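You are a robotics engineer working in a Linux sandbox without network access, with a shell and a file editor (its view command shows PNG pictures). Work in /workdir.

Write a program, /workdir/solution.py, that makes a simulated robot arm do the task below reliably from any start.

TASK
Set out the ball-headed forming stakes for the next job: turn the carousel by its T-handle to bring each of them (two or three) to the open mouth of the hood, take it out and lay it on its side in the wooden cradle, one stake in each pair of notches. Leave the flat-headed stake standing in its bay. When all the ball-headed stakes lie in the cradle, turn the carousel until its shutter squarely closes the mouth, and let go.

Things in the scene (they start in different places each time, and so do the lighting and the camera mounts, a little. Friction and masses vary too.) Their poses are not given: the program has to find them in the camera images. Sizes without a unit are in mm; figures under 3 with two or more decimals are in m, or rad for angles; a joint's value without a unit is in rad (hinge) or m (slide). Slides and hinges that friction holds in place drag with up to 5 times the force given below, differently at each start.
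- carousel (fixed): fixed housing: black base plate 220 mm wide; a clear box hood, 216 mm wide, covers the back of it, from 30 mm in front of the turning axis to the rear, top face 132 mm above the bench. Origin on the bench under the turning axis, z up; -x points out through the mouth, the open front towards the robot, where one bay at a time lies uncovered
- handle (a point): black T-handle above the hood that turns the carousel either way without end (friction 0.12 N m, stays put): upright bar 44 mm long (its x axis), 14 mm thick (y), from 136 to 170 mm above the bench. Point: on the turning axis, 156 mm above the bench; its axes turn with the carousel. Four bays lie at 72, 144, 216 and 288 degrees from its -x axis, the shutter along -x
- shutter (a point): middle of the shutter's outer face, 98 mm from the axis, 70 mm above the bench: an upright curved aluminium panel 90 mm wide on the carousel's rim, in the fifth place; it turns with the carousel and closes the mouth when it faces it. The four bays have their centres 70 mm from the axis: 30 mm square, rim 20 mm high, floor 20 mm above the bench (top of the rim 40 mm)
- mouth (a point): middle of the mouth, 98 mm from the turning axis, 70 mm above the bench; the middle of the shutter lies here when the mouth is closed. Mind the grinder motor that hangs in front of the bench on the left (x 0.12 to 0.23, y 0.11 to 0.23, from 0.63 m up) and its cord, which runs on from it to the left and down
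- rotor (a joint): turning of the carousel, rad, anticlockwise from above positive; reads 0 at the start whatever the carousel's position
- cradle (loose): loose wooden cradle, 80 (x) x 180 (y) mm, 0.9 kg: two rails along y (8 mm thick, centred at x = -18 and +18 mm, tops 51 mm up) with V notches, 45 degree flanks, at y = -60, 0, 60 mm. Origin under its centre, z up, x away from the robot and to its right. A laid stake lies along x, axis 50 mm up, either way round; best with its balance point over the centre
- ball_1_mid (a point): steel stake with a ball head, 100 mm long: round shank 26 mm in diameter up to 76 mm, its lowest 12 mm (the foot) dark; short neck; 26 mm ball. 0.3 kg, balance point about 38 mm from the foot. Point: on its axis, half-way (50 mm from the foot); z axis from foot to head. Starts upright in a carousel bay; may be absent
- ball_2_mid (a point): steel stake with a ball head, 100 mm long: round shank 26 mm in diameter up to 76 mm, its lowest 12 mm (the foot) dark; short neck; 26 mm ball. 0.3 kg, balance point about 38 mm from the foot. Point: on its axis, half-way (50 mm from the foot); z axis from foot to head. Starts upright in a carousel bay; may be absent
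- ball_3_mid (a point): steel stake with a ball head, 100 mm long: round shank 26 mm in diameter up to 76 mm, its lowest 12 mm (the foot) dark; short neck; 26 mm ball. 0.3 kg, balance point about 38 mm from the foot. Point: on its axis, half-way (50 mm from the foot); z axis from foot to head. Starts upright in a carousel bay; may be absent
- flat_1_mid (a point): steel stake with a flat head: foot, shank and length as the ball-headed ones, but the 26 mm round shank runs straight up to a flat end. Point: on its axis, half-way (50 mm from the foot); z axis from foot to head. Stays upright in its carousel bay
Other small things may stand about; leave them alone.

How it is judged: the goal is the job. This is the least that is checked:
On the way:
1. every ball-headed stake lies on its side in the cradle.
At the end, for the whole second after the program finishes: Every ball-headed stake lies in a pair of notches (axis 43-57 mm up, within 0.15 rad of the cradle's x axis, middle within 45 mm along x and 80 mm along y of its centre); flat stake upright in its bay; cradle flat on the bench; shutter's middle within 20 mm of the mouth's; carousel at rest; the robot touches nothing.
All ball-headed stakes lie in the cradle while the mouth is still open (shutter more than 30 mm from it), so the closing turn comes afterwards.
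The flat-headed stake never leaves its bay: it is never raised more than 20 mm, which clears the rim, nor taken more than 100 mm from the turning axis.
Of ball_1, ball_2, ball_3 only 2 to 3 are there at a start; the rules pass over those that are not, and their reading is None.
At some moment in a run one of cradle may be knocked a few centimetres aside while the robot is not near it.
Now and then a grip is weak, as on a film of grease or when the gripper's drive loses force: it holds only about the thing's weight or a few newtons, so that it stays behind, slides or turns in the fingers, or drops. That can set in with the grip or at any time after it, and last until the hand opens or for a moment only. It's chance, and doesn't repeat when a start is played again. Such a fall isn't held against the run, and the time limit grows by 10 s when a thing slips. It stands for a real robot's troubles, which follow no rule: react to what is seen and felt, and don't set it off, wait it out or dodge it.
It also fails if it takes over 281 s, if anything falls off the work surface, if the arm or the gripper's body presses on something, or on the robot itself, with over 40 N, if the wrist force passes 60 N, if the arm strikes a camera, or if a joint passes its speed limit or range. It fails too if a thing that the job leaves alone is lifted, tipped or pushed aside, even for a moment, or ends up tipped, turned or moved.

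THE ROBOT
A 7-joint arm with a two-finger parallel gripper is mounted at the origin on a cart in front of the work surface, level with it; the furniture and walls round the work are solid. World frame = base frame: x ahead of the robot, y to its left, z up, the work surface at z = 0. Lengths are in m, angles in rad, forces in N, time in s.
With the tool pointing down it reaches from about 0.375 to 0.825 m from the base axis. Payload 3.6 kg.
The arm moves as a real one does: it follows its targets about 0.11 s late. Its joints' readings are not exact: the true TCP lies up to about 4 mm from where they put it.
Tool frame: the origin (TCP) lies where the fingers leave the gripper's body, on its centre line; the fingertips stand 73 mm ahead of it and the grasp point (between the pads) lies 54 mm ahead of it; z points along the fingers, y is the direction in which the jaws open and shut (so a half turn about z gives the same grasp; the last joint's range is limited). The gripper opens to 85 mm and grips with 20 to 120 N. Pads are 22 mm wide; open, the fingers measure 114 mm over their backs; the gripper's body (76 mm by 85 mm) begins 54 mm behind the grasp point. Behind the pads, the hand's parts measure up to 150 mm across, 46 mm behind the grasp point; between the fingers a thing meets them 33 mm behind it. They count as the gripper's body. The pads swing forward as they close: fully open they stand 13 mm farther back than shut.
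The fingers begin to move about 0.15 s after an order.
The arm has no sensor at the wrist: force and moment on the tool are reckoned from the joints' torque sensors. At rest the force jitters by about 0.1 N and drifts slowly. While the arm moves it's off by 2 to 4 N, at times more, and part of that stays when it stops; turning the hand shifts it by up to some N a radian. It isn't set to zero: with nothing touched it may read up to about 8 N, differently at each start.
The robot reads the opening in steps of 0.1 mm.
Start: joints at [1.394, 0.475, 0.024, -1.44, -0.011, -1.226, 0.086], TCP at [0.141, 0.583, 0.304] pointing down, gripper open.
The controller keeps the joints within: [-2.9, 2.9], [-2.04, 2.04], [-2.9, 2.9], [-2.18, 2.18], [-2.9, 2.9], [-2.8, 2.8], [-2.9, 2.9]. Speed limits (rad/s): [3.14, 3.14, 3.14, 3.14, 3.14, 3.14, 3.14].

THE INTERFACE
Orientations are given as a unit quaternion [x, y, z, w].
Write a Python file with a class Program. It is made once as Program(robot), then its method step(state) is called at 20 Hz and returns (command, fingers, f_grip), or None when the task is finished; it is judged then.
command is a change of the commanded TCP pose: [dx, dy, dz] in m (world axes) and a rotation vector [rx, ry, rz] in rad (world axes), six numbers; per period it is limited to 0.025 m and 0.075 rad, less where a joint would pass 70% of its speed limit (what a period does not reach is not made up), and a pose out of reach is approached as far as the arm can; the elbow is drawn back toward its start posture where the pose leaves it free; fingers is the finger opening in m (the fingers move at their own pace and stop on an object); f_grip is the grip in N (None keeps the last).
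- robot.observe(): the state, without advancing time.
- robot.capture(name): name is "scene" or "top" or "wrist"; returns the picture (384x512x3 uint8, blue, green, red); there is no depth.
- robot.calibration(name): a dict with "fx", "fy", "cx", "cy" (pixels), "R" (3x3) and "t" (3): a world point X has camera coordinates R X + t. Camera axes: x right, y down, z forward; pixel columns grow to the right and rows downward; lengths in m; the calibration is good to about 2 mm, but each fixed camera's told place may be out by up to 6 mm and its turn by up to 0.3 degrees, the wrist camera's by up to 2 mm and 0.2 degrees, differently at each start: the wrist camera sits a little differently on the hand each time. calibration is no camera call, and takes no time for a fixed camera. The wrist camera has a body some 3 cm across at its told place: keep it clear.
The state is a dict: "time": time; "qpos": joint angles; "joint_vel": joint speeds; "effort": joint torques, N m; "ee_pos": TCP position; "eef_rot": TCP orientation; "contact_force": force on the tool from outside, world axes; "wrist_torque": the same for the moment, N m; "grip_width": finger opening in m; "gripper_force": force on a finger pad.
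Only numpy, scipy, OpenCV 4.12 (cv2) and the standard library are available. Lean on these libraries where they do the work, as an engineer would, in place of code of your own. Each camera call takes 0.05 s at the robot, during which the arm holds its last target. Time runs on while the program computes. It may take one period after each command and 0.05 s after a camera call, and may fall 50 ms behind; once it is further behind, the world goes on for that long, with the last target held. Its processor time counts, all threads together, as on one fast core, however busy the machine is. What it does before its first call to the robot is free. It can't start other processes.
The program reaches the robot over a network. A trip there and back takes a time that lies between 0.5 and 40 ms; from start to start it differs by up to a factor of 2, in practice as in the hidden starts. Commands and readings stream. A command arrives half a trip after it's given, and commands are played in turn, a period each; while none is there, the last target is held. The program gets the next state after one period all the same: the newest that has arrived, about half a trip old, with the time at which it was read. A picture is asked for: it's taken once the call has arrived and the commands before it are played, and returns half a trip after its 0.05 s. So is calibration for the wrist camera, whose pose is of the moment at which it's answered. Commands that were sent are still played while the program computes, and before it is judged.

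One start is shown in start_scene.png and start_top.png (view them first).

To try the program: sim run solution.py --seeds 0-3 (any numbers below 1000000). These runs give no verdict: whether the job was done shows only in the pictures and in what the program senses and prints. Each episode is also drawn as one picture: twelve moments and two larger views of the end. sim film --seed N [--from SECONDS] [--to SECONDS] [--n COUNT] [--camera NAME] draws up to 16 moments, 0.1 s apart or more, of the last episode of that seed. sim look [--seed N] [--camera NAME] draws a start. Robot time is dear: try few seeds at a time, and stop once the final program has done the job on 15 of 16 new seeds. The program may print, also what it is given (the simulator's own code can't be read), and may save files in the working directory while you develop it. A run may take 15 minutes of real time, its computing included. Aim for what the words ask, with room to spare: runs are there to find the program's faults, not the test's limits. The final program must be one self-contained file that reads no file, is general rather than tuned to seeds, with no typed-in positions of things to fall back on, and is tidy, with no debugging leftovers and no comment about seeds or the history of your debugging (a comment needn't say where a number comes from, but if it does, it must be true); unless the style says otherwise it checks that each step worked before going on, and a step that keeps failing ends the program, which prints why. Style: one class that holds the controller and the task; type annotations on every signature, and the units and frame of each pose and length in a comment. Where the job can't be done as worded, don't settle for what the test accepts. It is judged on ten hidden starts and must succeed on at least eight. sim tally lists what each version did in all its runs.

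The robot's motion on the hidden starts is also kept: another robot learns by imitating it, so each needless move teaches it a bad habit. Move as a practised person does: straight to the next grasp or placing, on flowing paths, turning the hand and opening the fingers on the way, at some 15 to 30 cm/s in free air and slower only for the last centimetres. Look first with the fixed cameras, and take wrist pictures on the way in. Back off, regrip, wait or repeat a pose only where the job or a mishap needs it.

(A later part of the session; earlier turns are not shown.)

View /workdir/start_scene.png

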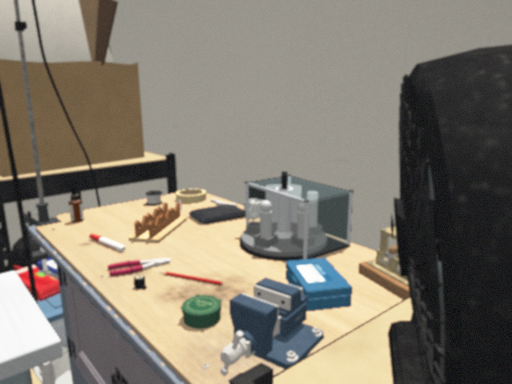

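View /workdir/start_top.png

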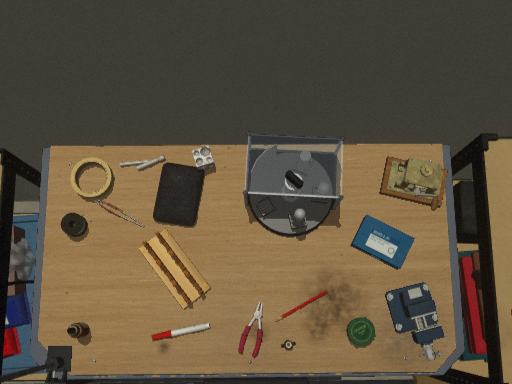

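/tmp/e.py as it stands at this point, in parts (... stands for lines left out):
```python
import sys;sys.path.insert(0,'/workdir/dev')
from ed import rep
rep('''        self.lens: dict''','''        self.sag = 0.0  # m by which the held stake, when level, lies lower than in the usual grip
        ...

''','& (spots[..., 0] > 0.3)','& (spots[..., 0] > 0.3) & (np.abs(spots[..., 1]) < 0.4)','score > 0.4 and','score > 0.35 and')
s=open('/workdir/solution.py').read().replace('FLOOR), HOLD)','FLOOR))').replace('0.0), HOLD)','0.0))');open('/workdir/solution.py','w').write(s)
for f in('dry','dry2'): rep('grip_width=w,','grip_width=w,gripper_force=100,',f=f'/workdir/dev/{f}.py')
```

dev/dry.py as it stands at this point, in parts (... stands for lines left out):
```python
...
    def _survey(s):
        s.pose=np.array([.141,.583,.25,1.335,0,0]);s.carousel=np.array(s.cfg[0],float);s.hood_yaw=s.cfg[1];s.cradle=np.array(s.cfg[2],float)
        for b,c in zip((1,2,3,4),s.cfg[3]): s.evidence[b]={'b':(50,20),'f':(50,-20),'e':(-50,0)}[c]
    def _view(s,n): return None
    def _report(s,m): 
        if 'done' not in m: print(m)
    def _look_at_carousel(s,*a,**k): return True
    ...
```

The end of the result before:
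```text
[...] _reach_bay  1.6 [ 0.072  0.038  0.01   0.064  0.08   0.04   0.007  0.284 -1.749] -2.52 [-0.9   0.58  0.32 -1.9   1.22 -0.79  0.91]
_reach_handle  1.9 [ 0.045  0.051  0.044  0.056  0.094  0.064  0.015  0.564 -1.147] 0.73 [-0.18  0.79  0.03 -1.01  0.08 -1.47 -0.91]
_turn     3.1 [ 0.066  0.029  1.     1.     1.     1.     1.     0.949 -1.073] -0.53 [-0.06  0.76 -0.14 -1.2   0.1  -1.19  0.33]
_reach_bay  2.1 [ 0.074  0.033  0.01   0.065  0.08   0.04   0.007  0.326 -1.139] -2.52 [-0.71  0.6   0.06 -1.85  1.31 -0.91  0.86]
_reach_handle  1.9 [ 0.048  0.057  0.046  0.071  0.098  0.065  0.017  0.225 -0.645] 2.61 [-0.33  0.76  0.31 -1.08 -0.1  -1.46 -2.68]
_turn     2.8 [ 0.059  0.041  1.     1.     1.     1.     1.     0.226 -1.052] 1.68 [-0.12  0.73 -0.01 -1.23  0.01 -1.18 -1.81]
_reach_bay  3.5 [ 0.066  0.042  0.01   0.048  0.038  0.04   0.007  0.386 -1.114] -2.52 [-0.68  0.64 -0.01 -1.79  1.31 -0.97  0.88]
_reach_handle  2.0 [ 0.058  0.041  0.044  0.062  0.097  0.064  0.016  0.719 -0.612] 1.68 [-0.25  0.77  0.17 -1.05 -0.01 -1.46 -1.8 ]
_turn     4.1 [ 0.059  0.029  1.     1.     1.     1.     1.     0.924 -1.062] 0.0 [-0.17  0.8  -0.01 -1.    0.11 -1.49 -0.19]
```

```bash
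cd /workdir && cat > /tmp/e.py <<'E'
import sys;sys.path.insert(0,'/workdir/dev')
from ed import rep
rep('''            if width - self.state["grip_width"] < 0.0004:
                return
''','''            if width - self.state["grip_width"] < 0.0004:
                break
        self._resync()
''','''            if self.state["grip_width"] > clear:
                return
''','''            if self.state["grip_width"] > clear:
                self._resync()
                return
''','''    def _measured_pose(''','''    def _resync(self) -> None:
        """At a standstill: goes on from the measured pose if a joint's limit has held the hand back."""
        measured = self._measured_pose()
        if np.any(np.abs(measured - self.pose) > [0.008, 0.008, 0.008, 0.05, 0.05, 0.05]):
            self.pose = measured

    def _measured_pose(''','range(30):\n            place','range(24):\n            place')
rep('    def _view(s,n): return None','    def _view(s,n): return None\n    def _resync(s): pass',f='/workdir/dev/dry.py')
E
python3 /tmp/e.py; sed -n 1,480p solution.py; awk 'length>110{print FILENAME": "FNR": "length}' solution.py
```

```bash
cd /workdir && sed -n 481,1000p solution.py | head -c 29500
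```

```text
"""Lays the ball-headed stakes of the carousel in the cradle and closes the shutter.

Lengths are in m, angles in rad, forces in N, times in s. "World" is the robot's base frame.
  hand pose   [x, y, z, spin, lean_x, lean_y], world: the grasp point; the heading of the tool's
              x axis (the camera's side), not wrapped, so that it follows the last joint; and the
              angle by which the wrist leans from the vertical towards +x and +y.
  bench pose  [x, y, yaw], world: a thing's origin on the bench and the heading of its x axis.
              A lying stake has its origin under its middle and its x axis along its length.
"""
import itertools
from typing import Any, Callable, Generator, Optional, Sequence

import cv2
import numpy as np
from scipy.interpolate import BSpline
from scipy.spatial.transform import Rotation
from scipy.special import expit, softmax

Array = np.ndarray
View = dict[str, Any]  # a camera's calibration with its picture and the maps made from it
Motion = Generator[Array, None, Any]  # yields one command a period

# Robot
PERIOD = 0.05  # s
GRASP_AHEAD = 0.054  # m, TCP to grasp point along tool z
SPEED, CREEP = 0.29, 0.06  # m/s, in free air and on the last centimetres
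SPIN_RATE, TURN_RATE = 1.42, 0.9  # rad/s, in free air and with the handle
ACCELERATION, CORNERING = 0.55, 1.2  # m/s^2, along and across the path
SPIN_LIMIT = 2.68  # rad, spin of the upright hand that the last joint allows with a margin
CLEAR_LEAN = np.array([0.3, -0.6])  # rad, world: a lean of the wrist that keeps the elbow off the grinder
CRASH_FORCE = 30.0  # N
OPENING = 0.042  # m, of the fingers on their way to a stake or the handle
FINGER_ROW = 245  # the open fingers hide the wrist picture from this row down
ATTEMPTS = 7  # for each stake

# Carousel (its own frame)
BAY_RADIUS, BAY_PITCH = 0.070, 2 * np.pi / 5  # m, rad
SHUTTER, BAYS = 0, (1, 2, 3, 4)  # places, anticlockwise
HANDLE_HEIGHT = 0.162  # m, grasp point above the bench
# Where a place is brought, in rad anticlockwise from the middle of the mouth: (least, aim, most).
# The hand comes from the right, so bay 4 goes further to take the shutter out of its way.
STOPS = {0: (-0.1, 0.0, 0.1), 1: (-0.05, 0.1, 0.45), 2: (-0.05, 0.1, 0.45),
         3: (-0.05, 0.1, 0.45), 4: (0.3, 0.42, 0.54)}

# Stake (m along its axis from the foot)
RADIUS, SHANK, BALL_CENTRE, LENGTH, BALANCE = 0.013, 0.076, 0.087, 0.100, 0.038
FLOOR = 0.020  # m, foot above the bench in a bay
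HOLD, FOOT_HOLD = 0.070, 0.009  # where the tool's axis crosses it, the wrist at the head or the foot
HOLD_AHEAD = 0.005  # m, that crossing ahead of the grasp point along tool z
HOLD_ANGLE = np.radians(55)  # between the tool's axis and the stake's
LYING_LEAN = np.pi / 2 - HOLD_ANGLE  # rad, of the wrist when the held stake is level
SIDE_ANGLE = 0.72  # rad, approach right of the carousel's front; straight on is inside the reach

# Cradle (its own frame)
NOTCHES = (0.0, -0.06, 0.06)  # m along y, in the order of filling
LAID_HEIGHT = 0.050  # m, axis of a laid stake
LAID_HOLD = 0.040  # m along x: the fingers just clear the rail, the balance point is 8 mm off centre

# Hand poses that lead from the start to the bench. The grinder's motor, shaft and pole bar the
# direct way, so the arm leans back, turns over its own base and unfolds on their right.
ROUND_THE_GRINDER = np.array([
    [0.05, 0.31, 0.37, 1.48, 0.06, 0.15], [0.03, 0.12, 0.51, 1.48, 0.06, -0.01],
    [0.08, -0.09, 0.44, 0.50, 0.09, -0.29], [0.01, -0.06, 0.49, -2.08, -0.48, 0.11],
    [0.30, -0.20, 0.38, -1.78, 0.20, -0.85]])


class Program:
    """Controller and task. Motions are generators that yield one command a period."""

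    def __init__(self, robot: Any) -> None:
        self.robot = robot
        self.job = self._job()
        self.state: dict[str, Any] = {}
        self.pose = np.zeros(6)  # commanded hand pose
        self.speed = 0.0  # m/s along the commanded path
        self.opening, self.grip = 0.085, 60.0  # m, N
        self.held: Optional[float] = None  # m, the fingers' width on what they hold
        self.far_end = HOLD  # m, from the fingers to the held stake's end that points away
        self.sag = 0.0  # m by which the held stake, when level, lies lower than in the usual grip
        self.lens: dict[str, Any] = {}  # the wrist camera's calibration
        self.mount = np.eye(4)  # wrist camera to tool frame, m
        self.steel_at_start = np.zeros(0, bool)  # mask of the top picture
        self.carousel = np.zeros(3)  # bench pose of the rotor; the shutter lies along its -x
        self.hood_yaw = 0.0  # rad, world
        self.cradle = np.zeros(3)  # bench pose
        self.evidence = np.zeros((5, 2))  # log odds for each place: a stake; its head is a ball
        self.taken: set[int] = set()  # bays
        self.filled: list[float] = []  # notches, m along the cradle's y
        self.handle_solid = np.vstack([
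            self._grid([-0.022, 0.022], [-0.004, 0.004], [0.138, 0.168]),
            self._grid([-0.019, 0.019], [-0.007, 0.007], [0.136, 0.170])])  # m, rotor frame

    def step(self, state: dict[str, Any]) -> Optional[tuple[Array, float, float]]:
        self.state = state
        try:
            return next(self.job), self.opening, self.grip
        except StopIteration:
            return None
        except RuntimeError as error:
            self._report(f"stopped: {error}")
            return None

    def _report(self, message: str) -> None:
        print(f"{self.state['time']:.1f} s: {message}")

    # ------------------------------------------------------------------ plan

    def _job(self) -> Motion:
        self._survey()
        lookout = np.r_[self.carousel[:2] + [-0.04, -0.05], 0.27, -1.5, -0.2, -0.45]
        yield from self._move(*ROUND_THE_GRINDER, lookout, arrive=CREEP)
        self._look_at_carousel(0.015, 0.0)
        for _ in range(24):
            place, spin, turn = self._plan()
            if turn and self._over_handle() and abs(spin - self.pose[3]) < 0.8:
                yield from self._turn(spin, turn, check=place == SHUTTER)
            elif turn:
                yield from self._reach_handle(spin)
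            elif place != SHUTTER:
                yield from self._set_out(place)
            else:
                self._report(f"done: {len(self.filled)} stakes laid, the mouth is closed")
                return
        raise RuntimeError("the carousel does not get to where it is needed")

    def _ball_chances(self) -> Array:
        """For each place the chance of a ball-headed stake: one bay is flat, one may be empty."""
        there, ball = self.evidence.T
        layouts = [(flat, empty) for flat in BAYS for empty in (SHUTTER, *BAYS) if empty != flat]
        balls = np.array([[place not in (SHUTTER, *layout) for place in range(5)] for layout in layouts])
        return softmax(balls @ np.minimum(ball, 0)
                       + [min(-ball[flat], 0) - there[empty] for flat, empty in layouts]) @ balls

    def _plan(self) -> tuple[int, float, float]:
        """First step of the order with the least turning: place, spin to grip at, turn (rad)."""
        chances = self._ball_chances()
        chances[list(self.taken)] = 0.0
        left = [bay for bay in BAYS if chances[bay] > 0.5] or [bay for bay in BAYS if chances[bay] > 0.02]
        best = (np.inf, (SHUTTER, 0.0, 0.0))
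        for order in itertools.permutations(left):
            total = 30 * (1 - chances[order[0]]) if order else 0.0  # doubtful bays come last
            rotor, spin, steps = self.carousel[2], self.pose[3], []
            for place in (*order, SHUTTER):
                cost, grip_spin, turn = self._best_turn(place, rotor, spin)
                steps.append((place, grip_spin, turn))
                rotor, spin, total = rotor + turn, self.cradle[2] + np.pi, total + cost
            best = min(best, (total, steps[0]))
        return best[1]

    def _best_turn(self, place: int, rotor: float, spin: float) -> tuple[float, float, float]:
        """Cost, spin to grip at and turn that bring a place to the mouth (all angles rad, world)."""
        least, aim, most = STOPS[place]
        offset = self._wrap(rotor + place * BAY_PITCH - self.hood_yaw)
        onward = 0.0 if place == SHUTTER else 1.0
        take_spin = self._approach_heading() - np.pi
        if least <= offset <= most:
            return onward * abs(spin - take_spin), spin, 0.0
        short = self._wrap(aim - offset)
        turns = [(0.0, short), (0.0, short - np.copysign(2 * np.pi, short)),
                 (10.0, float(np.clip(short, -2.0, 2.0)))]  # the last needs a second grip
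        options = []
        for (cost, turn), grip in itertools.product(turns, self._wrap(rotor) + np.pi * np.arange(-1, 2)):
            if max(abs(grip), abs(grip + turn)) < SPIN_LIMIT:
                clockwise = max(spin, grip) - min(grip, grip + turn)  # swings the elbow to the grinder
                cost += 1.5 + 1.3 * (abs(grip - spin) + abs(turn)) + 3 * max(0.0, clockwise - 3.2)
                options.append((cost + onward * abs(grip + turn - take_spin), grip, turn))
        return min(options)

    # ---------------------------------------------------------------- handle

    def _over_handle(self) -> bool:
        return bool(np.linalg.norm(self.pose[:2] - self.carousel[:2]) < 0.03)

    def _reach_handle(self, spin: float) -> Motion:
        """Brings the hand at `spin` (rad, world) to just above the handle and looks at it."""
        start, hold = self.pose, np.r_[self.carousel[:2], HANDLE_HEIGHT, spin, 0.0, 0.0]
        # The wrist leans out and to the right while it is high: that keeps the elbow off the motor.
        via = [self._shifted(hold, up=0.075, lean=(0.2, -0.2))]
        if self._over_handle():
            via[:0] = [np.r_[start[:2], via[0][2], start[3:]]]
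        elif start[2] < 0.2:
            via[:0] = [self._shifted(start, back=0.05, up=0.015),
                       np.r_[(start + 0.35 * (hold - start))[:2], 0.23,
                             start[3] + 0.4 * (spin - start[3]), 0.4, -0.45]]
        self.opening = OPENING
        yield from self._move(*via, self._shifted(hold, up=0.035, lean=(0.12, -0.12)), arrive=CREEP)
        self._look_at_carousel(0.006, 0.3)

    def _turn(self, spin: float, turn: float, check: bool) -> Motion:
        """Grips the handle at `spin`, turns it by `turn` (rad, world) and lets go.

        With `check`, or if the bar prised the fingers apart, the hand rises and looks at the result.
        """
        yield from self._move(np.r_[self.carousel[:2], HANDLE_HEIGHT, spin, 0.0, 0.0])
        yield from self._wait(2)
        free = self.state["contact_force"].copy()
        yield from self._close(80.0)
        yielded = np.zeros(6)  # m, world: how far the hand has given way to the turning axis
        path = self._timed([self.pose, self.pose + [0, 0, 0, turn, 0, 0]], 0.0, SPEED, TURN_RATE)
        for pose in (*path, *[path[-1]] * 3):
            slipped = not 0.009 < self.state["grip_width"] < 0.018
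            if slipped:
                self._report("the handle is not firm in the fingers")
                break
            push = (self.state["contact_force"] - free)[:2]
            yielded[:2] += 1.5e-5 * push * max(0.0, 1 - 3.0 / (np.linalg.norm(push) + 1e-6))
            yield self._command(pose + yielded)
        self.carousel[2] += self.pose[3] - spin
        yield from self._open()
        if check or slipped:
            yield from self._move(self._shifted(self.pose, up=0.04, lean=(0.12, -0.12)))
            self._look_at_carousel(0.006, 0.8 if slipped else 0.2)

    # ---------------------------------------------------------------- stakes

    def _set_out(self, bay: int) -> Motion:
        """Moves the stake of the bay at the mouth to the cradle, if it proves to have a ball head."""
        yield from self._reach_bay(bay)
        centre, self.evidence[bay] = self._look_at_bay(bay)
        if self.evidence[bay].min() < 0:
            self._report(f"bay {bay} has no ball-headed stake")
            return
        self.taken.add(bay)
        self.evidence[bay] = 100.0
        yield from self._grasp(self._standing_hold(centre, FLOOR))
        for _ in range(ATTEMPTS):
            if self.held:
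                yield from self._lay()
            if len(self.filled) == len(self.taken):
                return
            yield from self._put_down() if self.held else self._fetch(bay)
        raise RuntimeError("a stake keeps getting away")

    def _approach_heading(self) -> float:
        """World heading (rad) in which the fingers point when they take a standing stake."""
        return (self.hood_yaw + np.arctan2(self.carousel[1], self.carousel[0])) / 2 + SIDE_ANGLE

    def _standing_hold(self, centre: Array, floor: float) -> Array:
        """Hand pose on a stake that stands at `centre` (m, world xy), `floor` (m) above the bench."""
        heading = self._approach_heading()
        pose = np.r_[centre, floor + HOLD, heading - np.pi, -HOLD_ANGLE * self._unit(heading)]
        return self._shifted(pose, back=HOLD_AHEAD)

    def _lying_hold(self, point: Array, heading: float, tilt: float = LYING_LEAN, roll: float = 0.0) -> Array:
        """Hand pose on a level stake at `point` (m, world).

        The wrist leans by `tilt` towards the stake's end at `heading` and by `roll` to the left of it (rad).
        """
        lean = tilt * self._unit(heading) + roll * self._unit(heading + np.pi / 2)
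        return self._shifted(np.r_[point, heading + np.pi, lean], back=HOLD_AHEAD)

    def _reach_bay(self, bay: int) -> Motion:
        """Brings the open fingers to just before the stake in the bay at the mouth."""
        start, hold = self.pose, self._standing_hold(self._bay_centre(bay), FLOOR)
        near, spin = self._shifted(hold, back=0.04, up=0.02), hold[3] - start[3]
        via = [self._shifted(near, back=0.02, up=0.015)]
        if abs(spin) > 0.3 or start[2] > 0.155:
            via[:0] = [np.r_[hold[:3] + [-0.04, -0.06, 0.10], start[3] + 0.8 * spin, -0.2, -0.85]]
        if self._over_handle():
            via[:0] = [np.r_[start[:2], HANDLE_HEIGHT + 0.045, start[3], 0.1, -0.15],
                       np.r_[start[:2] - 0.01, HANDLE_HEIGHT + 0.06, start[3] + 0.25 * spin, 0.0, -0.5]]
        self.opening = OPENING
        yield from self._move(*via, near, arrive=CREEP)

    def _grasp(self, hold: Array, far_end: float = HOLD, sag: float = 0.0) -> Motion:
        """Closes the fingers on a stake at the hand pose `hold`; `far_end` and `sag` (m) tell the grip."""
        yield from self._move(hold, top=0.12)
        yield from self._close(100.0)
        width, force = self.state["grip_width"], self.state["gripper_force"]
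        self.held = width if 0.018 < width < 0.030 and force > 0.3 * self.grip else None
        self.far_end, self.sag = far_end, sag

    def _lay(self) -> Motion:
        """Lays the held stake in the next pair of notches, unless it gets away or hangs askew."""
        notch = next(y for y in NOTCHES if y not in self.filled)
        start, goal = self.pose, self._lay_pose(notch)
        lifted, spin = self._shifted(start, up=0.04), goal[3] - start[3]
        near = self._shifted(goal, up=0.075)
        via = [np.r_[start[:2] - [0.02, 0.0], 0.15, start[3], CLEAR_LEAN]]
        if start[3] < 0:  # the stake stands, and the hand has most of a turn to make
            midway = np.r_[start[:2] + [-0.07, 0.04], 0.19, start[3] + 0.3 * spin, -0.2, -0.8]
            via = [self._shifted(lifted, back=0.04, up=0.01), midway,
                   np.r_[0.6 * goal[:2] + 0.4 * midway[:2], 0.18, start[3] + 0.8 * spin, 0.25, -0.65]]
        yield from self._move(lifted, *via, self._shifted(near, back=0.015, up=0.01), near, arrive=CREEP)
        if not self.held:
            return
        view = self._view("wrist")
        aside = self._stake_aside(view, *self._stake_in_hand(view))
        if aside is None:
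            self._report("the stake has shifted in the fingers")
            return
        self.cradle = self._track_cradle(view, self.cradle)
        self.filled = [y for y in self.filled if self._notch_is_grey(view, y)]
        goal = self._lay_pose(notch - aside)
        yield from self._move(self._shifted(goal, up=0.035), self._shifted(goal, up=0.008), top=0.18, arrive=0.025)
        if not self.held:
            return
        yield from self._feel_down(goal[2] - 0.008)
        yield from self._open()
        laid = self._laid_pose(notch, LAID_HOLD + LENGTH / 2 - self.far_end)
        if self._stake_aside(self._view("wrist"), laid, LAID_HEIGHT) is not None:
            self.filled.append(notch)

    def _lay_pose(self, notch: float) -> Array:
        """Hand pose that holds the stake in the notches at `notch` (m along the cradle's y)."""
        point = np.r_[self._laid_pose(notch, LAID_HOLD)[:2], LAID_HEIGHT + self.sag]
        return self._lying_hold(point, self.cradle[2])

    def _laid_pose(self, notch: float, along: float) -> Array:
        """Bench pose at the point (`along`, `notch`) (m, cradle frame), turned as the cradle is."""
        return np.r_[self._place(self.cradle, np.array([[along, notch, 0.0]]))[0, :2], self.cradle[2]]

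    # --------------------------------------------------------------- mishaps

    def _put_down(self) -> Motion:
        """Draws a stake that hangs askew down along the bench until it lies, and grips it anew."""
        heading = -np.pi / 2  # the strip in front of the carousel, towards the right, is free
        start = np.r_[self.carousel[0] - 0.19, (self.carousel[1] + self.cradle[1]) / 2 - 0.03, 0.105]
        above = self._lying_hold(start, heading)
        clear = np.r_[self.pose[:2], max(self.pose[2], 0.09), self.pose[3], CLEAR_LEAN]
        yield from self._move(self._shifted(self.pose, up=0.02), clear, above)
        if not self.held:
            return
        self.opening = 2 * RADIUS - 0.0006  # a light grip, in which the stake can turn
        yield from self._wait(2)
        free = self.state["contact_force"][2]
        for _ in range(75):
            if self.pose[2] < RADIUS + 0.014:
                break
            sink = np.clip(1 - (self.state["contact_force"][2] - free) / 10, -1, 1)
            yield self._command(self.pose + 0.035 * PERIOD * np.r_[self._unit(heading), -sink, 0, 0, 0])
        yield from self._open()
        yield from self._pick_up(np.r_[self.pose[:2] - (self.far_end - LENGTH / 2) * self._unit(heading), heading])

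    def _fetch(self, bay: int) -> Motion:
        """Finds a stake that got away, on the bench or still in its bay, and grips it."""
        self._report("a stake is neither in the fingers nor in its notches")
        self.opening = OPENING
        at_bay = np.linalg.norm(self.pose[:2] - self._bay_centre(bay)) < 0.04 and self.pose[3] < 0
        if at_bay and (yield from self._regrip_in_bay(bay)):
            return
        aside = np.r_[self.carousel[:2] + [-0.12, -0.15], 0.2, np.clip(self.pose[3], -2, 2), 0.0, -0.6]
        yield from self._move(self._shifted(self.pose, back=0.05, up=max(0, 0.17 - self.pose[2])), aside)
        stray = np.zeros(0)
        for _ in range(12):  # until it has stopped rolling
            yield from self._wait(4)
            last, stray = stray, self._find_stray(self._view("top"))
            if len(last) == len(stray) and np.linalg.norm(stray[:2] - last[:2]) < 0.004:
                break
        if len(stray) == 3:
            yield from self._pick_up(stray)
        elif len(stray) == 2:
            yield from self._pick_up_standing(stray)
        elif at_bay or not (yield from self._regrip_in_bay(bay)):
            raise RuntimeError("the stake that got away is nowhere to be seen")

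    def _regrip_in_bay(self, bay: int) -> Motion:
        """Grips the stake again if it stayed in its bay; returns whether it did."""
        yield from self._reach_bay(bay)
        centre, odds = self._look_at_bay(bay)
        if odds.min() > 0:
            yield from self._grasp(self._standing_hold(centre, FLOOR))
        return odds.min() > 0

    def _pick_up_standing(self, centre: Array) -> Motion:
        """Grips a stake that stands on the bench near `centre` (m, world xy)."""
        near = self._shifted(self._standing_hold(centre, 0.0), back=0.05, up=0.02)
        yield from self._move(self._shifted(near, back=0.02, up=0.07), near)
        pose, score = self._fit_steel(self._view("wrist"), np.r_[centre, 0.0],
                                      self._rings(RADIUS, [0.0, BALL_CENTRE]), [0.021, 0.021, 0.0])
        if score > 0.3:
            yield from self._grasp(self._standing_hold(pose[:2], 0.0))

    def _pick_up(self, pose: Array) -> Motion:
        """Grips a stake that lies near the bench pose, unless it has come to rest in a free notch."""
        yaw, *stance = self._pick_stance(pose)
        near = self._lying_hold(np.r_[pose[:2] + 0.035 * self._unit(yaw), 0.09], *stance)
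        near[4:] += 0.6 * (CLEAR_LEAN - near[4:])
        via = [self._shifted(near, up=0.06)] if self.pose[2] > 0.1 else []
        self.opening = OPENING + 0.035 * abs(yaw - stance[0])
        yield from self._move(*via, near)
        yield from self._wait(2)
        score, height, pose, at_foot = self._fit_lying(self._view("wrist"), np.r_[pose[:2], yaw])
        if score < 0.45:
            return
        balance = pose[:2] + (1 if at_foot else -1) * (LENGTH / 2 - BALANCE) * self._unit(pose[2])
        for notch in set(NOTCHES) - set(self.filled):
            if (height == LAID_HEIGHT and abs(np.sin(pose[2] - self.cradle[2])) < 0.08
                    and np.linalg.norm(balance - self._laid_pose(notch, 0.0)[:2]) < 0.015):
                self.filled.append(notch)
                return
        far_end = LENGTH - FOOT_HOLD if at_foot else HOLD
        hold = self._lying_hold(np.r_[pose[:2] + (far_end - LENGTH / 2) * self._unit(pose[2]), height], *stance)
        yield from self._move(self._shifted(hold, up=0.04), self._shifted(hold, up=0.019), top=0.2, arrive=0.025)
        yield from self._feel_down(hold[2] + 0.004)
        sag = self.pose[2] + 0.0025 - hold[2]  # the fingertips swing down as they close
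        yield from self._grasp(self._shifted(hold, up=sag), far_end, sag)
        if self.held and stance[1] < LYING_LEAN:
            yield from self._put_down()

    def _pick_stance(self, pose: Array) -> Array:
        """For a stake that lies at the bench pose: heading of the end to grip, and the hand's heading,
        tilt and roll (rad, as in `_lying_hold`), as near the usual grip as the surroundings allow."""
        ends = self._wrap(pose[2] + np.array([0.0, np.pi]) + 1.5) - 1.5
        end, skew, tilt, roll = self._grid(ends, np.linspace(-0.5, 0.5, 11), np.linspace(0, LYING_LEAN, 5),
                                           np.linspace(-0.3, 0.3, 7)).T
        lean = (tilt * self._unit(end + skew) + roll * self._unit(end + skew + np.pi / 2)).T
        point = pose[:2] + 0.03 * self._unit(end).T
        hand, wrist = point + 0.15 * lean, point + 0.29 * lean
        post = self._place(np.r_[self.carousel[:2], self.hood_yaw], np.array([[-0.03, 0.108, 0.0]]))[0, :2]
        room = np.min([  # m, rough margins
            np.linalg.norm(hand - self.carousel[:2], axis=1) - 0.16,  # hand to carousel
            np.linalg.norm(hand - post, axis=1) - 0.075,  # hand to the hood's left corner
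            np.linalg.norm(wrist, axis=1) - 0.42,  # wrist to the inner edge of the reach
            wrist[:, 0] - np.minimum(wrist[:, 1], 0) + 0.2 * (lean ** 2).sum(axis=1) - 0.62,  # elbow to motor
            lean @ [0.05, -0.05] + 0.12 * np.maximum(lean[:, 0], 0) - wrist[:, 1] - 0.05,  # arm to its shaft
            np.arctan2(pose[1], pose[0]) - 0.45 - end - skew], axis=0)  # rad left to the last joint
        best = np.argmax(np.minimum(room, 0.01) * 100 + 0.5 * (tilt == LYING_LEAN) - np.abs(skew) - np.abs(roll))
        if room[best] < -0.015:
            raise RuntimeError("the stake that got away lies where the hand cannot get at it")
        return np.array([end, end + skew, tilt, roll])[:, best]

    # ---------------------------------------------------------------- motion

    def _move(self, *via: Array, top: float = SPEED, arrive: float = 0.0) -> Motion:
        """Follows the spline that the hand poses `via` span; `top` and `arrive` are in m/s.

        Brakes early if the fingers lose the stake they hold.
        """
        free, trail = self.state["contact_force"].copy(), [self.pose]
        for pose in self._timed([self.pose, *via], arrive, top, SPIN_RATE):
            if np.linalg.norm(self.state["contact_force"] - free) > CRASH_FORCE:
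                for earlier in trail[:-9:-1]:
                    yield self._command(earlier)
                raise RuntimeError("the arm ran into something")
            if self.held and self.state["grip_width"] < self.held - 0.006:
                self.held, self.speed, stride = None, 0.0, pose - self.pose
                for share in (0.8, 0.6, 0.4, 0.2):
                    yield self._command(self.pose + share * stride)
                return
            trail.append(pose)
            yield self._command(pose)
        self.speed = arrive

    def _feel_down(self, lowest: float) -> Motion:
        """Lowers the hand until it meets something, at most to the height `lowest` (m, world)."""
        free = self.state["contact_force"][2]
        self.speed = 0.0
        while self.pose[2] > lowest:
            if self.state["contact_force"][2] - free > 4.0:
                yield self._command(self._shifted(self.pose, up=0.002))  # the arm lags its target
                return
            yield self._command(self._shifted(self.pose, up=-0.02 * PERIOD))

    def _timed(self, poses: Sequence[Array], arrive: float, top: float, rate: float) -> Array:
        """One hand pose a period along a spline, within `top` m/s and `rate` rad/s."""
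        degree = min(3, len(poses) - 1)
        knots = np.r_[[0] * degree, np.linspace(0, 1, len(poses) - degree + 1), [1] * degree]
        path = BSpline(knots, np.array(poses), degree)(np.linspace(0, 1, 200))
        turns, moves = self._rotation(path), np.diff(path[:, :3], axis=0)
        steps = np.maximum(np.linalg.norm(moves, axis=1),
                           (turns[1:] * turns[:-1].inv()).magnitude() * SPEED / rate) + 1e-9
        bend = np.linalg.norm(np.diff(moves / steps[:, None], axis=0), axis=1) / steps[1:]
        caps = np.r_[self.speed, np.minimum(top, np.sqrt(CORNERING / (bend + 1e-9))), arrive]
        along = np.r_[0, np.cumsum(steps)]
        speeds = np.sqrt((caps ** 2 + 2 * ACCELERATION * np.abs(along[:, None] - along)).min(axis=1))
        times = np.r_[0, np.cumsum(2 * steps / (speeds[1:] + speeds[:-1]))]
        ticks = np.linspace(0, times[-1], int(np.ceil(times[-1] / PERIOD)) + 1)[1:]
        return np.stack([np.interp(ticks, times, column) for column in path.T], axis=1)

    def _command(self, pose: Array) -> Array:
        """The change of TCP pose (m, rad, world) from the commanded hand pose to `pose`."""
        old, new = self._rotation(self.pose), self._rotation(pose)
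        ahead = [0.0, 0.0, GRASP_AHEAD]
        shift = pose[:3] - new.apply(ahead) - self.pose[:3] + old.apply(ahead)
        self.pose = pose
        return np.r_[shift, (new * old.inv()).as_rotvec()]

    def _wait(self, periods: int) -> Motion:
        for _ in range(periods):
solution.py: 295: 115
solution.py: 333: 115
solution.py: 393: 112
solution.py: 394: 113
solution.py: 418: 113
solution.py: 683: 115
solution.py: 732: 112
solution.py: 735: 112
solution.py: 766: 113
solution.py: 778: 112
solution.py: 790: 119
```

```text
            yield np.zeros(6)

    def _close(self, force: float) -> Motion:
        """Closes the fingers with `force` (N) until they have stopped."""
        self.opening, self.grip = 0.0, force
        yield from self._wait(5)
        for _ in range(30):
            width = self.state["grip_width"]
            yield from self._wait(1)
            if width - self.state["grip_width"] < 0.0004:
                break
        self._resync()

    def _open(self) -> Motion:
        """Opens the fingers and waits until they have let go."""
        clear = min(self.state["grip_width"] + 0.007, OPENING - 0.003)
        self.opening, self.held = OPENING, None
        for _ in range(30):
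            yield from self._wait(1)
            if self.state["grip_width"] > clear:
                self._resync()
                return
        raise RuntimeError("the fingers do not open")

    def _resync(self) -> None:
        """At a standstill: goes on from the measured pose if a joint's limit has held the hand back."""
        measured = self._measured_pose()
        if np.any(np.abs(measured - self.pose) > [0.008, 0.008, 0.008, 0.05, 0.05, 0.05]):
            self.pose = measured

    def _measured_pose(self) -> Array:
        """The hand pose by the joints' readings, its spin taken nearest the commanded one."""
        tool = Rotation.from_quat(self.state["eef_rot"])
        wrist = -tool.apply([0.0, 0.0, 1.0])
        lean = wrist[:2] / np.sinc(np.arccos(np.clip(wrist[2], -1, 1)) / np.pi)
        pose = np.r_[self.state["ee_pos"] - GRASP_AHEAD * wrist, self.pose[3], lean]
        pose[3] -= (self._rotation(pose).inv() * tool).as_rotvec()[2]
        return pose

    @staticmethod
    def _rotation(pose: Array) -> Rotation:
        """Tool to world for one or many hand poses."""
        zero = np.zeros_like(pose[..., 3])
        lean = Rotation.from_rotvec(np.stack([-pose[..., 5], pose[..., 4], zero], axis=-1))
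        half = pose[..., 3] / 2
        return lean * Rotation.from_quat(np.stack([np.cos(half), np.sin(half), zero, zero], axis=-1))

    def _shifted(self, pose: Array, back: float = 0.0, up: float = 0.0,
                 lean: Sequence[float] = (0.0, 0.0)) -> Array:
        """A hand pose drawn `back` along the tool (m), raised by `up` (m) and leant on (rad)."""
        return pose + np.r_[self._rotation(pose).apply([0.0, 0.0, -back]) + [0, 0, up], 0.0, lean]

    # ---------------------------------------------------- seeing the carousel

    def _survey(self) -> None:
        """Finds the carousel, its contents and the cradle with the fixed cameras."""
        self.pose, self.lens = self._measured_pose(), self.robot.calibration("wrist")
        to_tool = Rotation.from_quat(self.state["eef_rot"]).as_matrix().T
        self.mount[:3, :3] = to_tool @ self.lens["R"].T
        self.mount[:3, 3] = to_tool @ (self._eye(self.lens) - self.state["ee_pos"])
        top, scene = self._view("top"), self._view("scene")
        self.steel_at_start = self._steel(top)
        self._find_carousel(top)
        self._weigh_bays(top)
        self._align(scene)
        self._weigh_bays(scene, 0.4)
        self._find_cradle(top)

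    def _find_carousel(self, top: View) -> None:
        """The carousel is a grey disc in the wood's colour; on it lies the dark bar of the handle."""
        wood = cv2.GaussianBlur(np.maximum(top["wood"], 0), (0, 0), 1.5)
        disc = np.vstack([self._arc(0.1, 1.4, 0.01), self._arc(0.06, 3.0, 0.05)])
        rough, _ = self._search(self._contrast(top, wood, self._arc(0.122, 1.4, 0.0), disc),
                                [0.55, 0.0, 0.0], [0.25, 0.4, 0.0], [0.01, 0.01, 1.0], 2)
        along, light = np.linspace(-0.019, 0.019, 9), np.log(top["grey"] + 6)
        beside = np.vstack([self._grid(along, [-0.012, 0.012], [0.16]),
                            self._grid([-0.027, 0.027], [-0.004, 0.0, 0.004], [0.16])])
        bar = self._contrast(top, light, beside, self._grid(along, [-0.004, 0.004], [0.165]))
        rough, _ = self._search(bar, rough, [0.021, 0.021, 1.6], [0.003, 0.003, 0.15], 2)
        handle, score = self._fit_handle(top, rough, 0.003, 0.1)
        if score < 0.5:
            raise RuntimeError("the carousel's handle is not to be seen")

        across = np.linspace(-0.1, 0.1, 30)  # the bright front bar of the hood
        front = self._contrast(top, light, self._grid([-0.030], across, [0.132]),
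                               self._grid([-0.036, -0.024], across, [0.132]))
        self.hood_yaw = self._search(front, [*handle[:2], 0.0], [0.006, 0.0, 0.7],
                                     [0.002, 1.0, 0.02], 3)[0][2]
        self.carousel = max((handle, handle + [0, 0, np.pi]),
                            key=lambda pose: self._layout_score(top, pose))

    def _layout_score(self, view: View, rotor: Array) -> float:
        """How well the shutter's rim and the stakes show for a bench pose of the rotor."""
        rim = self._arc(0.097, 0.44, 0.12)
        tangents = np.gradient(self._project(view, self._place(rotor, rim)), axis=0)
        normals = tangents[:, ::-1] * [1, -1] / np.linalg.norm(tangents, axis=1, keepdims=True)
        poses = rotor + self._grid([-0.002, 0.0, 0.002], [-0.002, 0.0, 0.002], [0.0])
        shutter = self._edges(view, poses, rim, normals).mean(axis=1).max()
        return 8 * shutter + sum(self._match_heads(view, rotor, bay)[1][0] for bay in BAYS)

    def _look_at_carousel(self, reach: float, swing: float) -> None:
        """Corrects the rotor's pose by up to `reach` (m) and `swing` (rad) with a wrist picture."""
        view = self._view("wrist")
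        self.carousel, score = self._fit_handle(view, self.carousel, reach, swing)
        if score < 0.5:
            raise RuntimeError("the handle is not where it was")
        self._weigh_bays(view)

    def _look_at_bay(self, bay: int) -> tuple[Array, Array]:
        """Centre (m, world xy) of the stake at the mouth and its log odds, by a close wrist picture."""
        view = self._view("wrist")
        self._weigh_bays(view)
        centre, odds = self._match_heads(view, self.carousel, bay)
        return centre, 4 * (odds + 1)  # no view is as clear, and a stake is expected

    def _bay_centre(self, bay: int, rotor: Optional[Array] = None) -> Array:
        """World xy (m) of a bay for the rotor's bench pose, by default the present one."""
        rotor = self.carousel if rotor is None else rotor
        return rotor[:2] - BAY_RADIUS * self._unit(rotor[2] + bay * BAY_PITCH)

    def _fit_handle(self, view: View, pose: Array, reach: float, swing: float) -> tuple[Array, float]:
        """Bench pose of the handle within `reach` (m) and `swing` (rad) of `pose`, and its score."""
        return self._fit_outline(view, view["gradient"], pose, self.handle_solid, [reach, reach, swing])

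    def _align(self, view: View) -> None:
        """Shifts a fixed camera's principal point so that it shows the handle where it is."""
        points, normals = self._outline(view, self.carousel, self.handle_solid)
        pixels = self._project(view, self._place(self.carousel, points))
        shift, _ = self._search(
            lambda shifts: np.tanh((cv2.remap(view["gradient"], np.float32(pixels + shifts[:, None]), None,
                                              cv2.INTER_LINEAR) * normals).sum(axis=2)).mean(axis=1),
            [0.0, 0.0], [9.0, 9.0], [1.0, 1.0], 2)
        view["cx"], view["cy"] = view["cx"] + shift[0], view["cy"] + shift[1]

    def _weigh_bays(self, view: View, trust: float = 1.0) -> None:
        for bay in set(BAYS) - self.taken:
            there, ball = np.clip(self._match_heads(view, self.carousel, bay)[1], -3, 3)
            self.evidence[bay] += trust * there, trust * ball * expit(2 * there)

    def _match_heads(self, view: View, rotor: Array, bay: int) -> tuple[Array, Array]:
        """Centre (m, world xy) of a bay's stake, and log odds that it is there and has a ball head.

        The place of the head is resampled upright at 1 mm a pixel and matched with both kinds.
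        """
        slack = 7  # mm that the head may lie off its place
        head = np.r_[self._bay_centre(bay, rotor), FLOOR + BALL_CENTRE]
        sight = self._eye(view) - head
        pixel = 1000 * np.linalg.norm(sight) / view["fx"]  # mm at the head
        sight /= np.linalg.norm(sight)
        right = np.array([-sight[1], sight[0], 0.0]) / np.hypot(*sight[:2])
        u, v = np.meshgrid(np.arange(-17 - slack, 18 + slack), np.arange(18 + slack, -32 - slack, -1))
        points = head + (u[..., None] * right + v[..., None] * np.cross(sight, right)) / 1000
        grey = self._sample(view, view["grey"], points)
        seen = (grey > 28) & ~self._hidden(view, rotor, bay, points)
        if seen[slack + 5:slack + 32, slack + 4:-slack - 4].mean() < 0.75:
            return head[:2], np.zeros(2)
        slope = self._slope(np.sqrt(grey + 4), 0.7)
        slope *= seen / np.hypot(np.abs(slope), 0.025 / max(pixel, 0.7))
        u, v = u[slack:-slack, slack:-slack], v[slack:-slack, slack:-slack]
        blur, scores = max(0.8, 1.2 * pixel), []
        for flat in (False, True):
            parts = self._draw_head(u, v, sight[2], flat)
            edges = [self._slope(part, blur) for part in parts]
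            lines = sum(edge ** 2 / (np.abs(edge) + 1e-6) for edge in edges)  # squared: of either sign
            inner = cv2.GaussianBlur(parts[-1], (0, 0), blur) > 0.99
            if flat:  # its top is evenly lit, whereas a ball grows lighter towards its middle
                shading = self._correlate((0.4 - np.abs(slope) ** 2) * seen, inner)
            else:
                shading = self._correlate(slope, inner * (1j * (v - 2) - u) / (np.hypot(u, v - 2) + 2))
            scores.append(self._correlate(slope ** 2, lines) / np.abs(lines).sum()
                          + 0.55 * shading / (inner.sum() + 20))
        ball, flat = scores[0].max(), scores[1].max()
        shift = (scores[0].max(axis=0).argmax() - slack) / 1000
        # From above the two outlines are alike, and the ball's pattern scores higher on either head.
        odds = 16 * np.array([max(ball, flat) - 0.45, ball - flat - 0.37 * sight[2] ** 2])
        return (head + shift * right)[:2], odds

    @staticmethod
    def _draw_head(u: Array, v: Array, rise: float, flat: bool) -> list[Array]:
        """Masks of a stake's side, end face and ball at `u`, `v` (mm right of and above the ball's
        centre), seen from a direction whose upward component is `rise`."""
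        radius, level = 1000 * RADIUS, 1000 * np.sqrt(1 - rise ** 2)
        end = level * ((LENGTH if flat else SHANK) - BALL_CENTRE)
        bulge = rise * np.sqrt(np.maximum(radius ** 2 - u ** 2, 0))
        within, below, above, face, ball = np.clip(0.5 + np.array(
            [radius - np.abs(u), end - v, v + level * BALL_CENTRE + bulge, bulge - np.abs(v - end),
             radius - np.hypot(u, v)]), 0, 1)
        parts = [within * below * above * (1 - face), within * face]
        return parts if flat else [part * (1 - ball) for part in parts] + [ball]

    def _hidden(self, view: View, rotor: Array, bay: int, points: Array) -> Array:
        """Which world points (m) at a bay lie behind the handle, shutter, other stakes or fingers."""
        others = [other for other in BAYS if other != bay and other not in self.taken]
        posts = np.array(  # upright cylinders: x, y, radius, top (m, world)
            [(*rotor[:2], 0.016, 0.136)]
            + [(*rotor[:2] + x * self._unit(rotor[2]), 0.008, 0.170) for x in (-0.015, 0.0, 0.015)]
            + [(*point[:2], 0.008, 0.120) for point in self._place(rotor, self._arc(0.097, 0.42, 0.0, 7))]
            + [(*self._bay_centre(other, rotor), RADIUS, FLOOR + LENGTH) for other in others])
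        coarse = points[::3, ::3, None]
        rays, offsets = self._eye(view) - coarse, posts[:, :2] - coarse[..., :2]
        nearest = (offsets * rays[..., :2]).sum(axis=-1) / (rays[..., :2] ** 2).sum(axis=-1)
        nearest = np.clip(nearest, 0, np.maximum(0, (posts[:, 3] - coarse[..., 2]) / rays[..., 2]))
        hidden = (np.linalg.norm(offsets - nearest[..., None] * rays[..., :2], axis=-1) < posts[:, 2]).any(axis=-1)
        hidden = cv2.resize(np.uint8(hidden), points.shape[1::-1]) > 0
        return hidden | (self._project(view, points)[..., 1] > view["last_row"])

    # ------------------------------------- seeing the cradle and loose stakes

    def _rail_map(self, view: View) -> Array:
        """+1 on the rails' red-brown wood, -1 on other wood and 0 on anything else."""
        red, wooden = self._tint(view, 1), (self._tint(view, 0) > 0.25) & (view["grey"] > 25)
        red -= np.median(red[::4, ::4][wooden[::4, ::4]])
        return np.float32(np.clip((red - 0.12) / 0.08, -1, 1) * (wooden & (red < 0.6)))

    def _rail_lines(self, view: View, rails: Array) -> Callable[[Array], Array]:
        """Rough score of the cradle's bench poses in a map of rails."""
        ys = np.linspace(-0.08, 0.08, 13)
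        round_about = np.vstack([self._grid([-0.036, 0.0, 0.036], ys[::3], [0.04]),
                                 self._grid([-0.018, 0.018], [-0.11, -0.097, 0.097, 0.11], [0.04])])
        return self._cradle_score(view, cv2.blur(rails, (3, 3)), self._grid([-0.018, 0.018], ys, [0.04]),
                                  round_about)

    def _cradle_score(self, view: View, rails: Array, on: Array, off: Array) -> Callable[[Array], Array]:
        """Score of bench poses: rails at the points `on`, none at `off` (m, cradle frame), laid stakes."""
        terms = [self._contrast(view, rails, on, off)] + [
            self._contrast(view, view["wood"] / 2, self._along_notch(notch, [0.016, 0.019, 0.022]),
                           self._along_notch(notch, [0.007, 0.010, 0.013])) for notch in self.filled]
        return lambda poses: sum(term(poses) for term in terms)

    def _along_notch(self, notch: float, offsets: Sequence[float]) -> Array:
        """Points (m, cradle frame) at `offsets` (m) to both sides of a stake laid at `notch` (m)."""
        return self._grid([-0.02, 0.0, 0.02], notch + np.outer([-1, 1], offsets).ravel(), [LAID_HEIGHT])

    def _notch_is_grey(self, view: View, notch: float) -> bool:
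        """Whether steel rather than wood shows where a stake was laid at `notch` (m along y)."""
        points = self._place(self.cradle[None], self._along_notch(notch, [0.002, 0.006]))
        return bool(self._sample(view, view["wood"], points).mean() < 0.45)

    def _find_cradle(self, top: View) -> None:
        """Finds the empty cradle anywhere within reach."""
        rails = self._rail_map(top)
        spots = self._lift(top, 2.0 * np.argwhere(rails[::2, ::2] > 0.5)[:, ::-1], 0.04)[:, :2]
        spots = spots[self._within_reach(spots)]
        spots = spots[::len(spots) // 500 + 1]
        poses = np.vstack([np.c_[spots + 0.018 * self._unit(yaw), np.full(len(spots), yaw)]
                           for yaw in np.arange(-2.3, 0.8, 0.12)])
        self.cradle = self._track_cradle(top, poses[self._rail_lines(top, rails)(poses).argmax()])

    def _track_cradle(self, view: View, pose: Array) -> Array:
        """Bench pose of the cradle, which may have been knocked some centimetres from `pose`."""
        rails = self._rail_map(view)
        pose, _ = self._search(self._rail_lines(view, rails), pose, [0.06, 0.06, 0.35], [0.005, 0.005, 0.07], 0)
        ys = [-0.085, *[y + d for y in sorted(NOTCHES) for d in (-0.0184, 0.0, 0.0184)], 0.085, 0.085, -0.085]
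        zs = [0.050, *[0.050, 0.0316, 0.050] * 3, 0.050, 0.010, 0.010]
        faces = [np.c_[np.full(13, x), ys, zs] for x in np.outer([-1, 1], np.linspace(0.015, 0.021, 4)).ravel()]
        span, step = np.array([0.012, 0.012, 0.05]), np.array([0.004, 0.004, 0.05])
        for width in (11, 5):  # pixels of border round the drawn rails
            mask = np.zeros(rails.shape, np.uint8)
            for face in faces:
                cv2.fillPoly(mask, [np.int32(16 * self._project(view, self._place(pose, face)))], 1, shift=4)
            kernel = np.ones((2 * width + 1,) * 2, np.uint8)
            parts = []
            for region in (mask - cv2.erode(mask, kernel), cv2.dilate(mask, kernel) - mask):
                pixels = np.argwhere(region)[:, ::-1]
                points = self._lift(view, pixels[::max(1, len(pixels) // 300)], 0.035) - np.r_[pose[:2], 0]
                parts.append(self._place(np.array([0.0, 0.0, -pose[2]]), points))
            pose, score = self._search(self._cradle_score(view, rails, *parts), pose, span, step, 2)
            span, step = np.array([0.003, 0.003, 0.03]), np.array([0.0015, 0.0015, 0.015])
        if score < 0.4:
            raise RuntimeError("the cradle is not to be seen")
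        return pose

    def _stake_in_hand(self, view: View) -> tuple[Array, float]:
        """Bench pose and height (m, world) that the held stake should have in a wrist picture."""
        tool = np.linalg.inv(self.mount) @ np.array(
            [(self.far_end - LENGTH / 2) * np.sin(HOLD_ANGLE), 0.0,
             (self.far_end - LENGTH / 2) * np.cos(HOLD_ANGLE) + GRASP_AHEAD + HOLD_AHEAD, 1.0])
        middle = view["R"].T @ tool[:3] + self._eye(view)
        return np.r_[middle[:2], self.pose[3] - np.pi], middle[2] - self.sag

    def _stake_aside(self, view: View, pose: Array, height: float) -> Optional[float]:
        """How far (m) to the left of the bench pose the stake that the hand has brought there shows.

        None if it does not lie level at `height` (m) and close enough to rest on both rails.
        """
        seen, score = self._fit_steel(view, pose, self._lying(height, self.far_end != HOLD), [0.021, 0.021, 0.1])
        along, aside, _ = self._place(np.array([0, 0, -pose[2]]), np.array([seen - pose]))[0]
        return float(aside) if score > 0.35 and -0.016 < along < 0.011 and abs(aside) < 0.01 else None

    def _fit_lying(self, view: View, pose: Array) -> tuple[float, float, Array, bool]:
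        """Score, height (m), bench pose and whether the foot is at +x, for a stake lying near `pose`."""
        fits = []
        for height in (RADIUS, 0.031, LAID_HEIGHT, 0.066):
            seen, score = self._fit_steel(view, pose, self._lying(height, True), [0.024, 0.024, 0.15])
            fits.append((score, height, seen))
        score, height, pose = max(fits, key=lambda fit: fit[0])
        tip, inward = (np.median(self._sample(view, view["grey"], self._place(pose[None], self._grid(
            np.linspace(x, x + 0.006, 4), [-0.004, 0.0, 0.004], [height + RADIUS])))) for x in (-0.045, -0.034))
        at_foot = bool(tip > 0.75 * inward)  # the end at -x is clear of the fingers; a foot is dark
        pose, score = self._fit_steel(view, pose, self._lying(height, at_foot), [0.006, 0.006, 0.05])
        return score, height, pose, at_foot

    def _fit_steel(self, view: View, pose: Array, solid: Array, span: Sequence[float]) -> tuple[Array, float]:
        """Bench pose, within `span` (m, m, rad) of `pose`, of a grey solid before wood, and its score."""
        slope = 25 * self._slope(view["wood"], 1.0)
        return self._fit_outline(view, cv2.merge([slope.real, slope.imag]), pose, solid, span)

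    def _lying(self, height: float, at_foot: bool) -> Array:
        """Points (m, its frame) that span a stake lying at `height` (m), its foot at +x if `at_foot`."""
        ball = [self._rings(RADIUS * np.cos(a), [BALL_CENTRE + RADIUS * np.sin(a)]) for a in np.linspace(-0.5, 1.5, 7)]
        points = np.vstack([self._rings(RADIUS, [0.0]), *ball])[:, ::-1] - [LENGTH / 2, 0.0, 0.0]
        return points * [-1 if at_foot else 1, 1, 1] + [0.0, 0.0, height]

    def _steel(self, view: View) -> Array:
        """Mask of what is grey and not black."""
        tint = self._tint(view, 0)
        wood = np.median(tint[(tint > 0.25) & (view["grey"] > 90)])
        return (np.abs(tint - wood + 0.65) < 0.3) & (view["grey"] > 45)

    def _find_stray(self, top: View) -> Array:
        """A stake in a top picture where none was at the start and none was laid.

        Returns its bench pose if it lies, its world xy (m) if it stands, and an empty array if none shows.
        """
        steel, found = np.uint8(self._steel(top)), [(0.0,)]
        for notch in self.filled:
            laid = self._place(self._laid_pose(notch, 0.015),
                               self._grid([-0.07, 0.07], [-0.022, 0.022], [LAID_HEIGHT]))
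            cv2.fillConvexPoly(steel, cv2.convexHull(np.int32(self._project(top, laid))), 0)
        count, labels = cv2.connectedComponents(cv2.morphologyEx(steel, cv2.MORPH_OPEN, np.ones((4, 4))))
        for label in range(1, count):
            pixels = np.argwhere((labels == label) & ~self.steel_at_start)[:, ::-1]
            if len(pixels) < 50:
                continue
            centre, sides, angle = cv2.minAreaRect(np.float32(self._lift(top, pixels, 0.02)[:, :2]))
            stake_sized = 0.014 < min(sides) < 0.042 and max(sides) < 0.125
            apart = centre[1] > self.pose[1] + 0.03 and np.linalg.norm(centre - self.carousel[:2]) > 0.1
            if stake_sized and apart and self._within_reach(np.array(centre)):
                found.append((max(sides), *centre, np.radians(angle) + (sides[0] < sides[1]) * np.pi / 2))
        length, *pose = max(found)
        return np.array(pose if length > 0.06 else pose[:2])

    # ------------------------------------------------------- picture helpers

    def _view(self, name: str) -> View:
        """Takes a picture. The wrist camera's pose comes from the arm's just before and after."""
        before = self.robot.observe()
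        picture = cv2.GaussianBlur(np.float32(self.robot.capture(name)), (0, 0), 0.8)
        if name == "wrist":
            states, weights = (before, self.robot.observe()), (0.75, 0.25)
            tool = Rotation.from_quat([state["eef_rot"] for state in states]).mean(weights).as_matrix()
            eye = np.dot(weights, [state["ee_pos"] for state in states]) + tool @ self.mount[:3, 3]
            to_camera = (tool @ self.mount[:3, :3]).T
            view = dict(self.lens, R=to_camera, t=-to_camera @ eye, last_row=FINGER_ROW)
        else:
            view = dict(self.robot.calibration(name), last_row=len(picture))
        grey = cv2.cvtColor(picture, cv2.COLOR_BGR2GRAY)
        root = np.sqrt(grey + 4)  # evens out the noise between light and shade
        gradient = cv2.merge([cv2.Scharr(root, -1, 1, 0), cv2.Scharr(root, -1, 0, 1)]) / 32
        view.update(picture=picture, grey=grey, gradient=gradient)
        return dict(view, wood=np.minimum(self._tint(view, 0), 0.6))

    @staticmethod
    def _eye(view: View) -> Array:
        """The camera's place (m, world)."""
        return -view["R"].T @ view["t"]

    @staticmethod
    def _slope(image: Array, blur: float) -> Array:
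        """Gradient, as a complex number, of a map smoothed over `blur` pixels."""
        smooth = cv2.GaussianBlur(np.float32(image), (0, 0), blur)
        return (cv2.Scharr(smooth, -1, 1, 0) + 1j * cv2.Scharr(smooth, -1, 0, 1)) / 32

    @staticmethod
    def _correlate(image: Array, pattern: Array) -> Array:
        """Sum of the dot products of a complex map and a pattern, for each shift of the pattern."""
        image, pattern = (np.float32(np.dstack([np.real(a), np.imag(a)])) for a in (image, pattern))
        return cv2.matchTemplate(image, pattern, cv2.TM_CCORR)

    @staticmethod
    def _tint(view: View, channel: int) -> Array:
        """Log ratio of red to another channel, which shadows leave nearly unchanged."""
        return np.log((view["picture"][..., 2] + 4) / (view["picture"][..., channel] + 4))

    @staticmethod
    def _project(view: View, points: Array) -> Array:
        """Pixels of world points (m)."""
        seen = np.float32(points) @ np.float32(view["R"].T) + np.float32(view["t"])
        return (seen[..., :2] / seen[..., 2:] * np.float32([view["fx"], view["fy"]])
                + np.float32([view["cx"], view["cy"]]))

    def _lift(self, view: View, pixels: Array, height: float) -> Array:
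        """World points (m) that pixels show at `height` (m) above the bench."""
        rays = np.c_[(pixels - [view["cx"], view["cy"]]) / [view["fx"], view["fy"]],
                     np.ones(len(pixels))] @ view["R"]
        return self._eye(view) + rays * (height - self._eye(view)[2]) / rays[:, 2:]

    def _sample(self, view: View, image: Array, points: Array) -> Array:
        """Values of a map at rows of world points (m)."""
        return cv2.remap(image, self._project(view, points), None, cv2.INTER_LINEAR)

    def _contrast(self, view: View, image: Array, high: Array, low: Array) -> Callable[[Array], Array]:
        """Score of bench poses: a map's mean at a thing's points `high` less that at `low` (m)."""
        return lambda poses: (self._sample(view, image, self._place(poses, high)).mean(axis=1)
                              - self._sample(view, image, self._place(poses, low)).mean(axis=1))

    def _edges(self, view: View, poses: Array, points: Array, normals: Array, faint: float = 0.05) -> Array:
        """For each bench pose and point (m, thing's frame): +1 on an edge so oriented, -1 across."""
        gradient = self._sample(view, view["gradient"], self._place(poses, points))
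        power = (gradient ** 2).sum(axis=2)
        return (2 * (gradient * normals).sum(axis=2) ** 2 - power) / (power + faint ** 2)

    def _outline(self, view: View, pose: Array, solid: Array) -> tuple[Array, Array]:
        """Silhouette of a convex solid at a bench pose: points (m, its frame) and outward normals."""
        pixels = self._project(view, self._place(pose, solid))
        hull = cv2.convexHull(pixels, returnPoints=False).ravel()
        hull = np.r_[hull, hull[0]]
        sides = np.diff(pixels[hull], axis=0)
        along = np.r_[0, np.cumsum(np.linalg.norm(sides, axis=1))]
        count = int(np.clip(along[-1] / 1.5, 16, 90))
        marks = (np.arange(count) + 0.5) * along[-1] / count
        normals = sides[np.searchsorted(along, marks) - 1][:, ::-1] * [1, -1]
        return (np.stack([np.interp(marks, along, column) for column in solid[hull].T], axis=1),
                np.float32(normals / np.linalg.norm(normals, axis=1, keepdims=True)))

    def _fit_outline(self, view: View, gradient: Array, pose: Array, solid: Array,
                     span: Sequence[float]) -> tuple[Array, float]:
        """Bench pose within `span` (m, m, rad) at which a map rises out of a solid, and its score."""
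        step = np.array([0.0015, 0.0015, 0.05])
        for _ in range(2):
            points, normals = self._outline(view, pose, solid)
            pose, score = self._search(
                lambda poses: np.tanh((self._sample(view, gradient, self._place(poses, points))
                                       * normals).sum(axis=2)).mean(axis=1), pose, span, step, 1)
            span, step = np.minimum(span, step), step / 2
        return pose, score

    def _search(self, score: Callable[[Array], Array], centre: Sequence[float], span: Sequence[float],
                step: Sequence[float], halvings: int) -> tuple[Array, float]:
        """Best point and score on a grid that is narrowed round the best, `halvings` times."""
        for _ in range(halvings + 1):
            grid = centre + self._grid(*[np.arange(-round(a / b), round(a / b) + 1) * b
                                         for a, b in zip(span, step)])
            scores = score(grid)
            centre, span, step = grid[scores.argmax()], np.minimum(span, step), np.divide(step, 2)
        return centre, float(scores.max())

    # ------------------------------------------------------ geometry helpers

    @staticmethod
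    def _place(poses: Array, points: Array) -> Array:
        """World positions (m) of a thing's points (m, its frame) for one or many bench poses."""
        x, y, yaw = np.float32(poses).T[..., None]
        cos, sin, (u, v, w) = np.cos(yaw), np.sin(yaw), np.float32(points).T
        return np.stack([x + cos * u - sin * v, y + sin * u + cos * v, 0 * x + w], axis=-1)

    @staticmethod
    def _grid(*axes: Sequence[float]) -> Array:
        return np.stack(np.meshgrid(*axes, indexing="ij"), axis=-1).reshape(-1, len(axes))

    @staticmethod
    def _arc(radius: float, half_angle: float, height: float, count: int = 16) -> Array:
        """Points (m) on a level arc about the z axis, `half_angle` (rad) either side of -x."""
        angles = np.linspace(-half_angle, half_angle, count)
        return np.c_[-radius * np.cos(angles), radius * np.sin(angles), np.full(count, height)]

    def _rings(self, radius: float, heights: Sequence[float]) -> Array:
        """Points (m) on level circles about the z axis."""
        return np.vstack([self._arc(radius, np.pi * 23 / 24, height, 24) for height in heights])

    @staticmethod
    def _within_reach(spots: Array) -> Array:
        """Which spots (m, world xy) lie in front of the robot where the hand can get to."""
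        return (np.linalg.norm(spots, axis=-1) < 0.8) & (spots[..., 0] > 0.3) & (np.abs(spots[..., 1]) < 0.4)

    @staticmethod
    def _unit(heading: float) -> Array:
        return np.array([np.cos(heading), np.sin(heading)])

    @staticmethod
    def _wrap(angle: float) -> float:
        return (angle + np.pi) % (2 * np.pi) - np.pi
```

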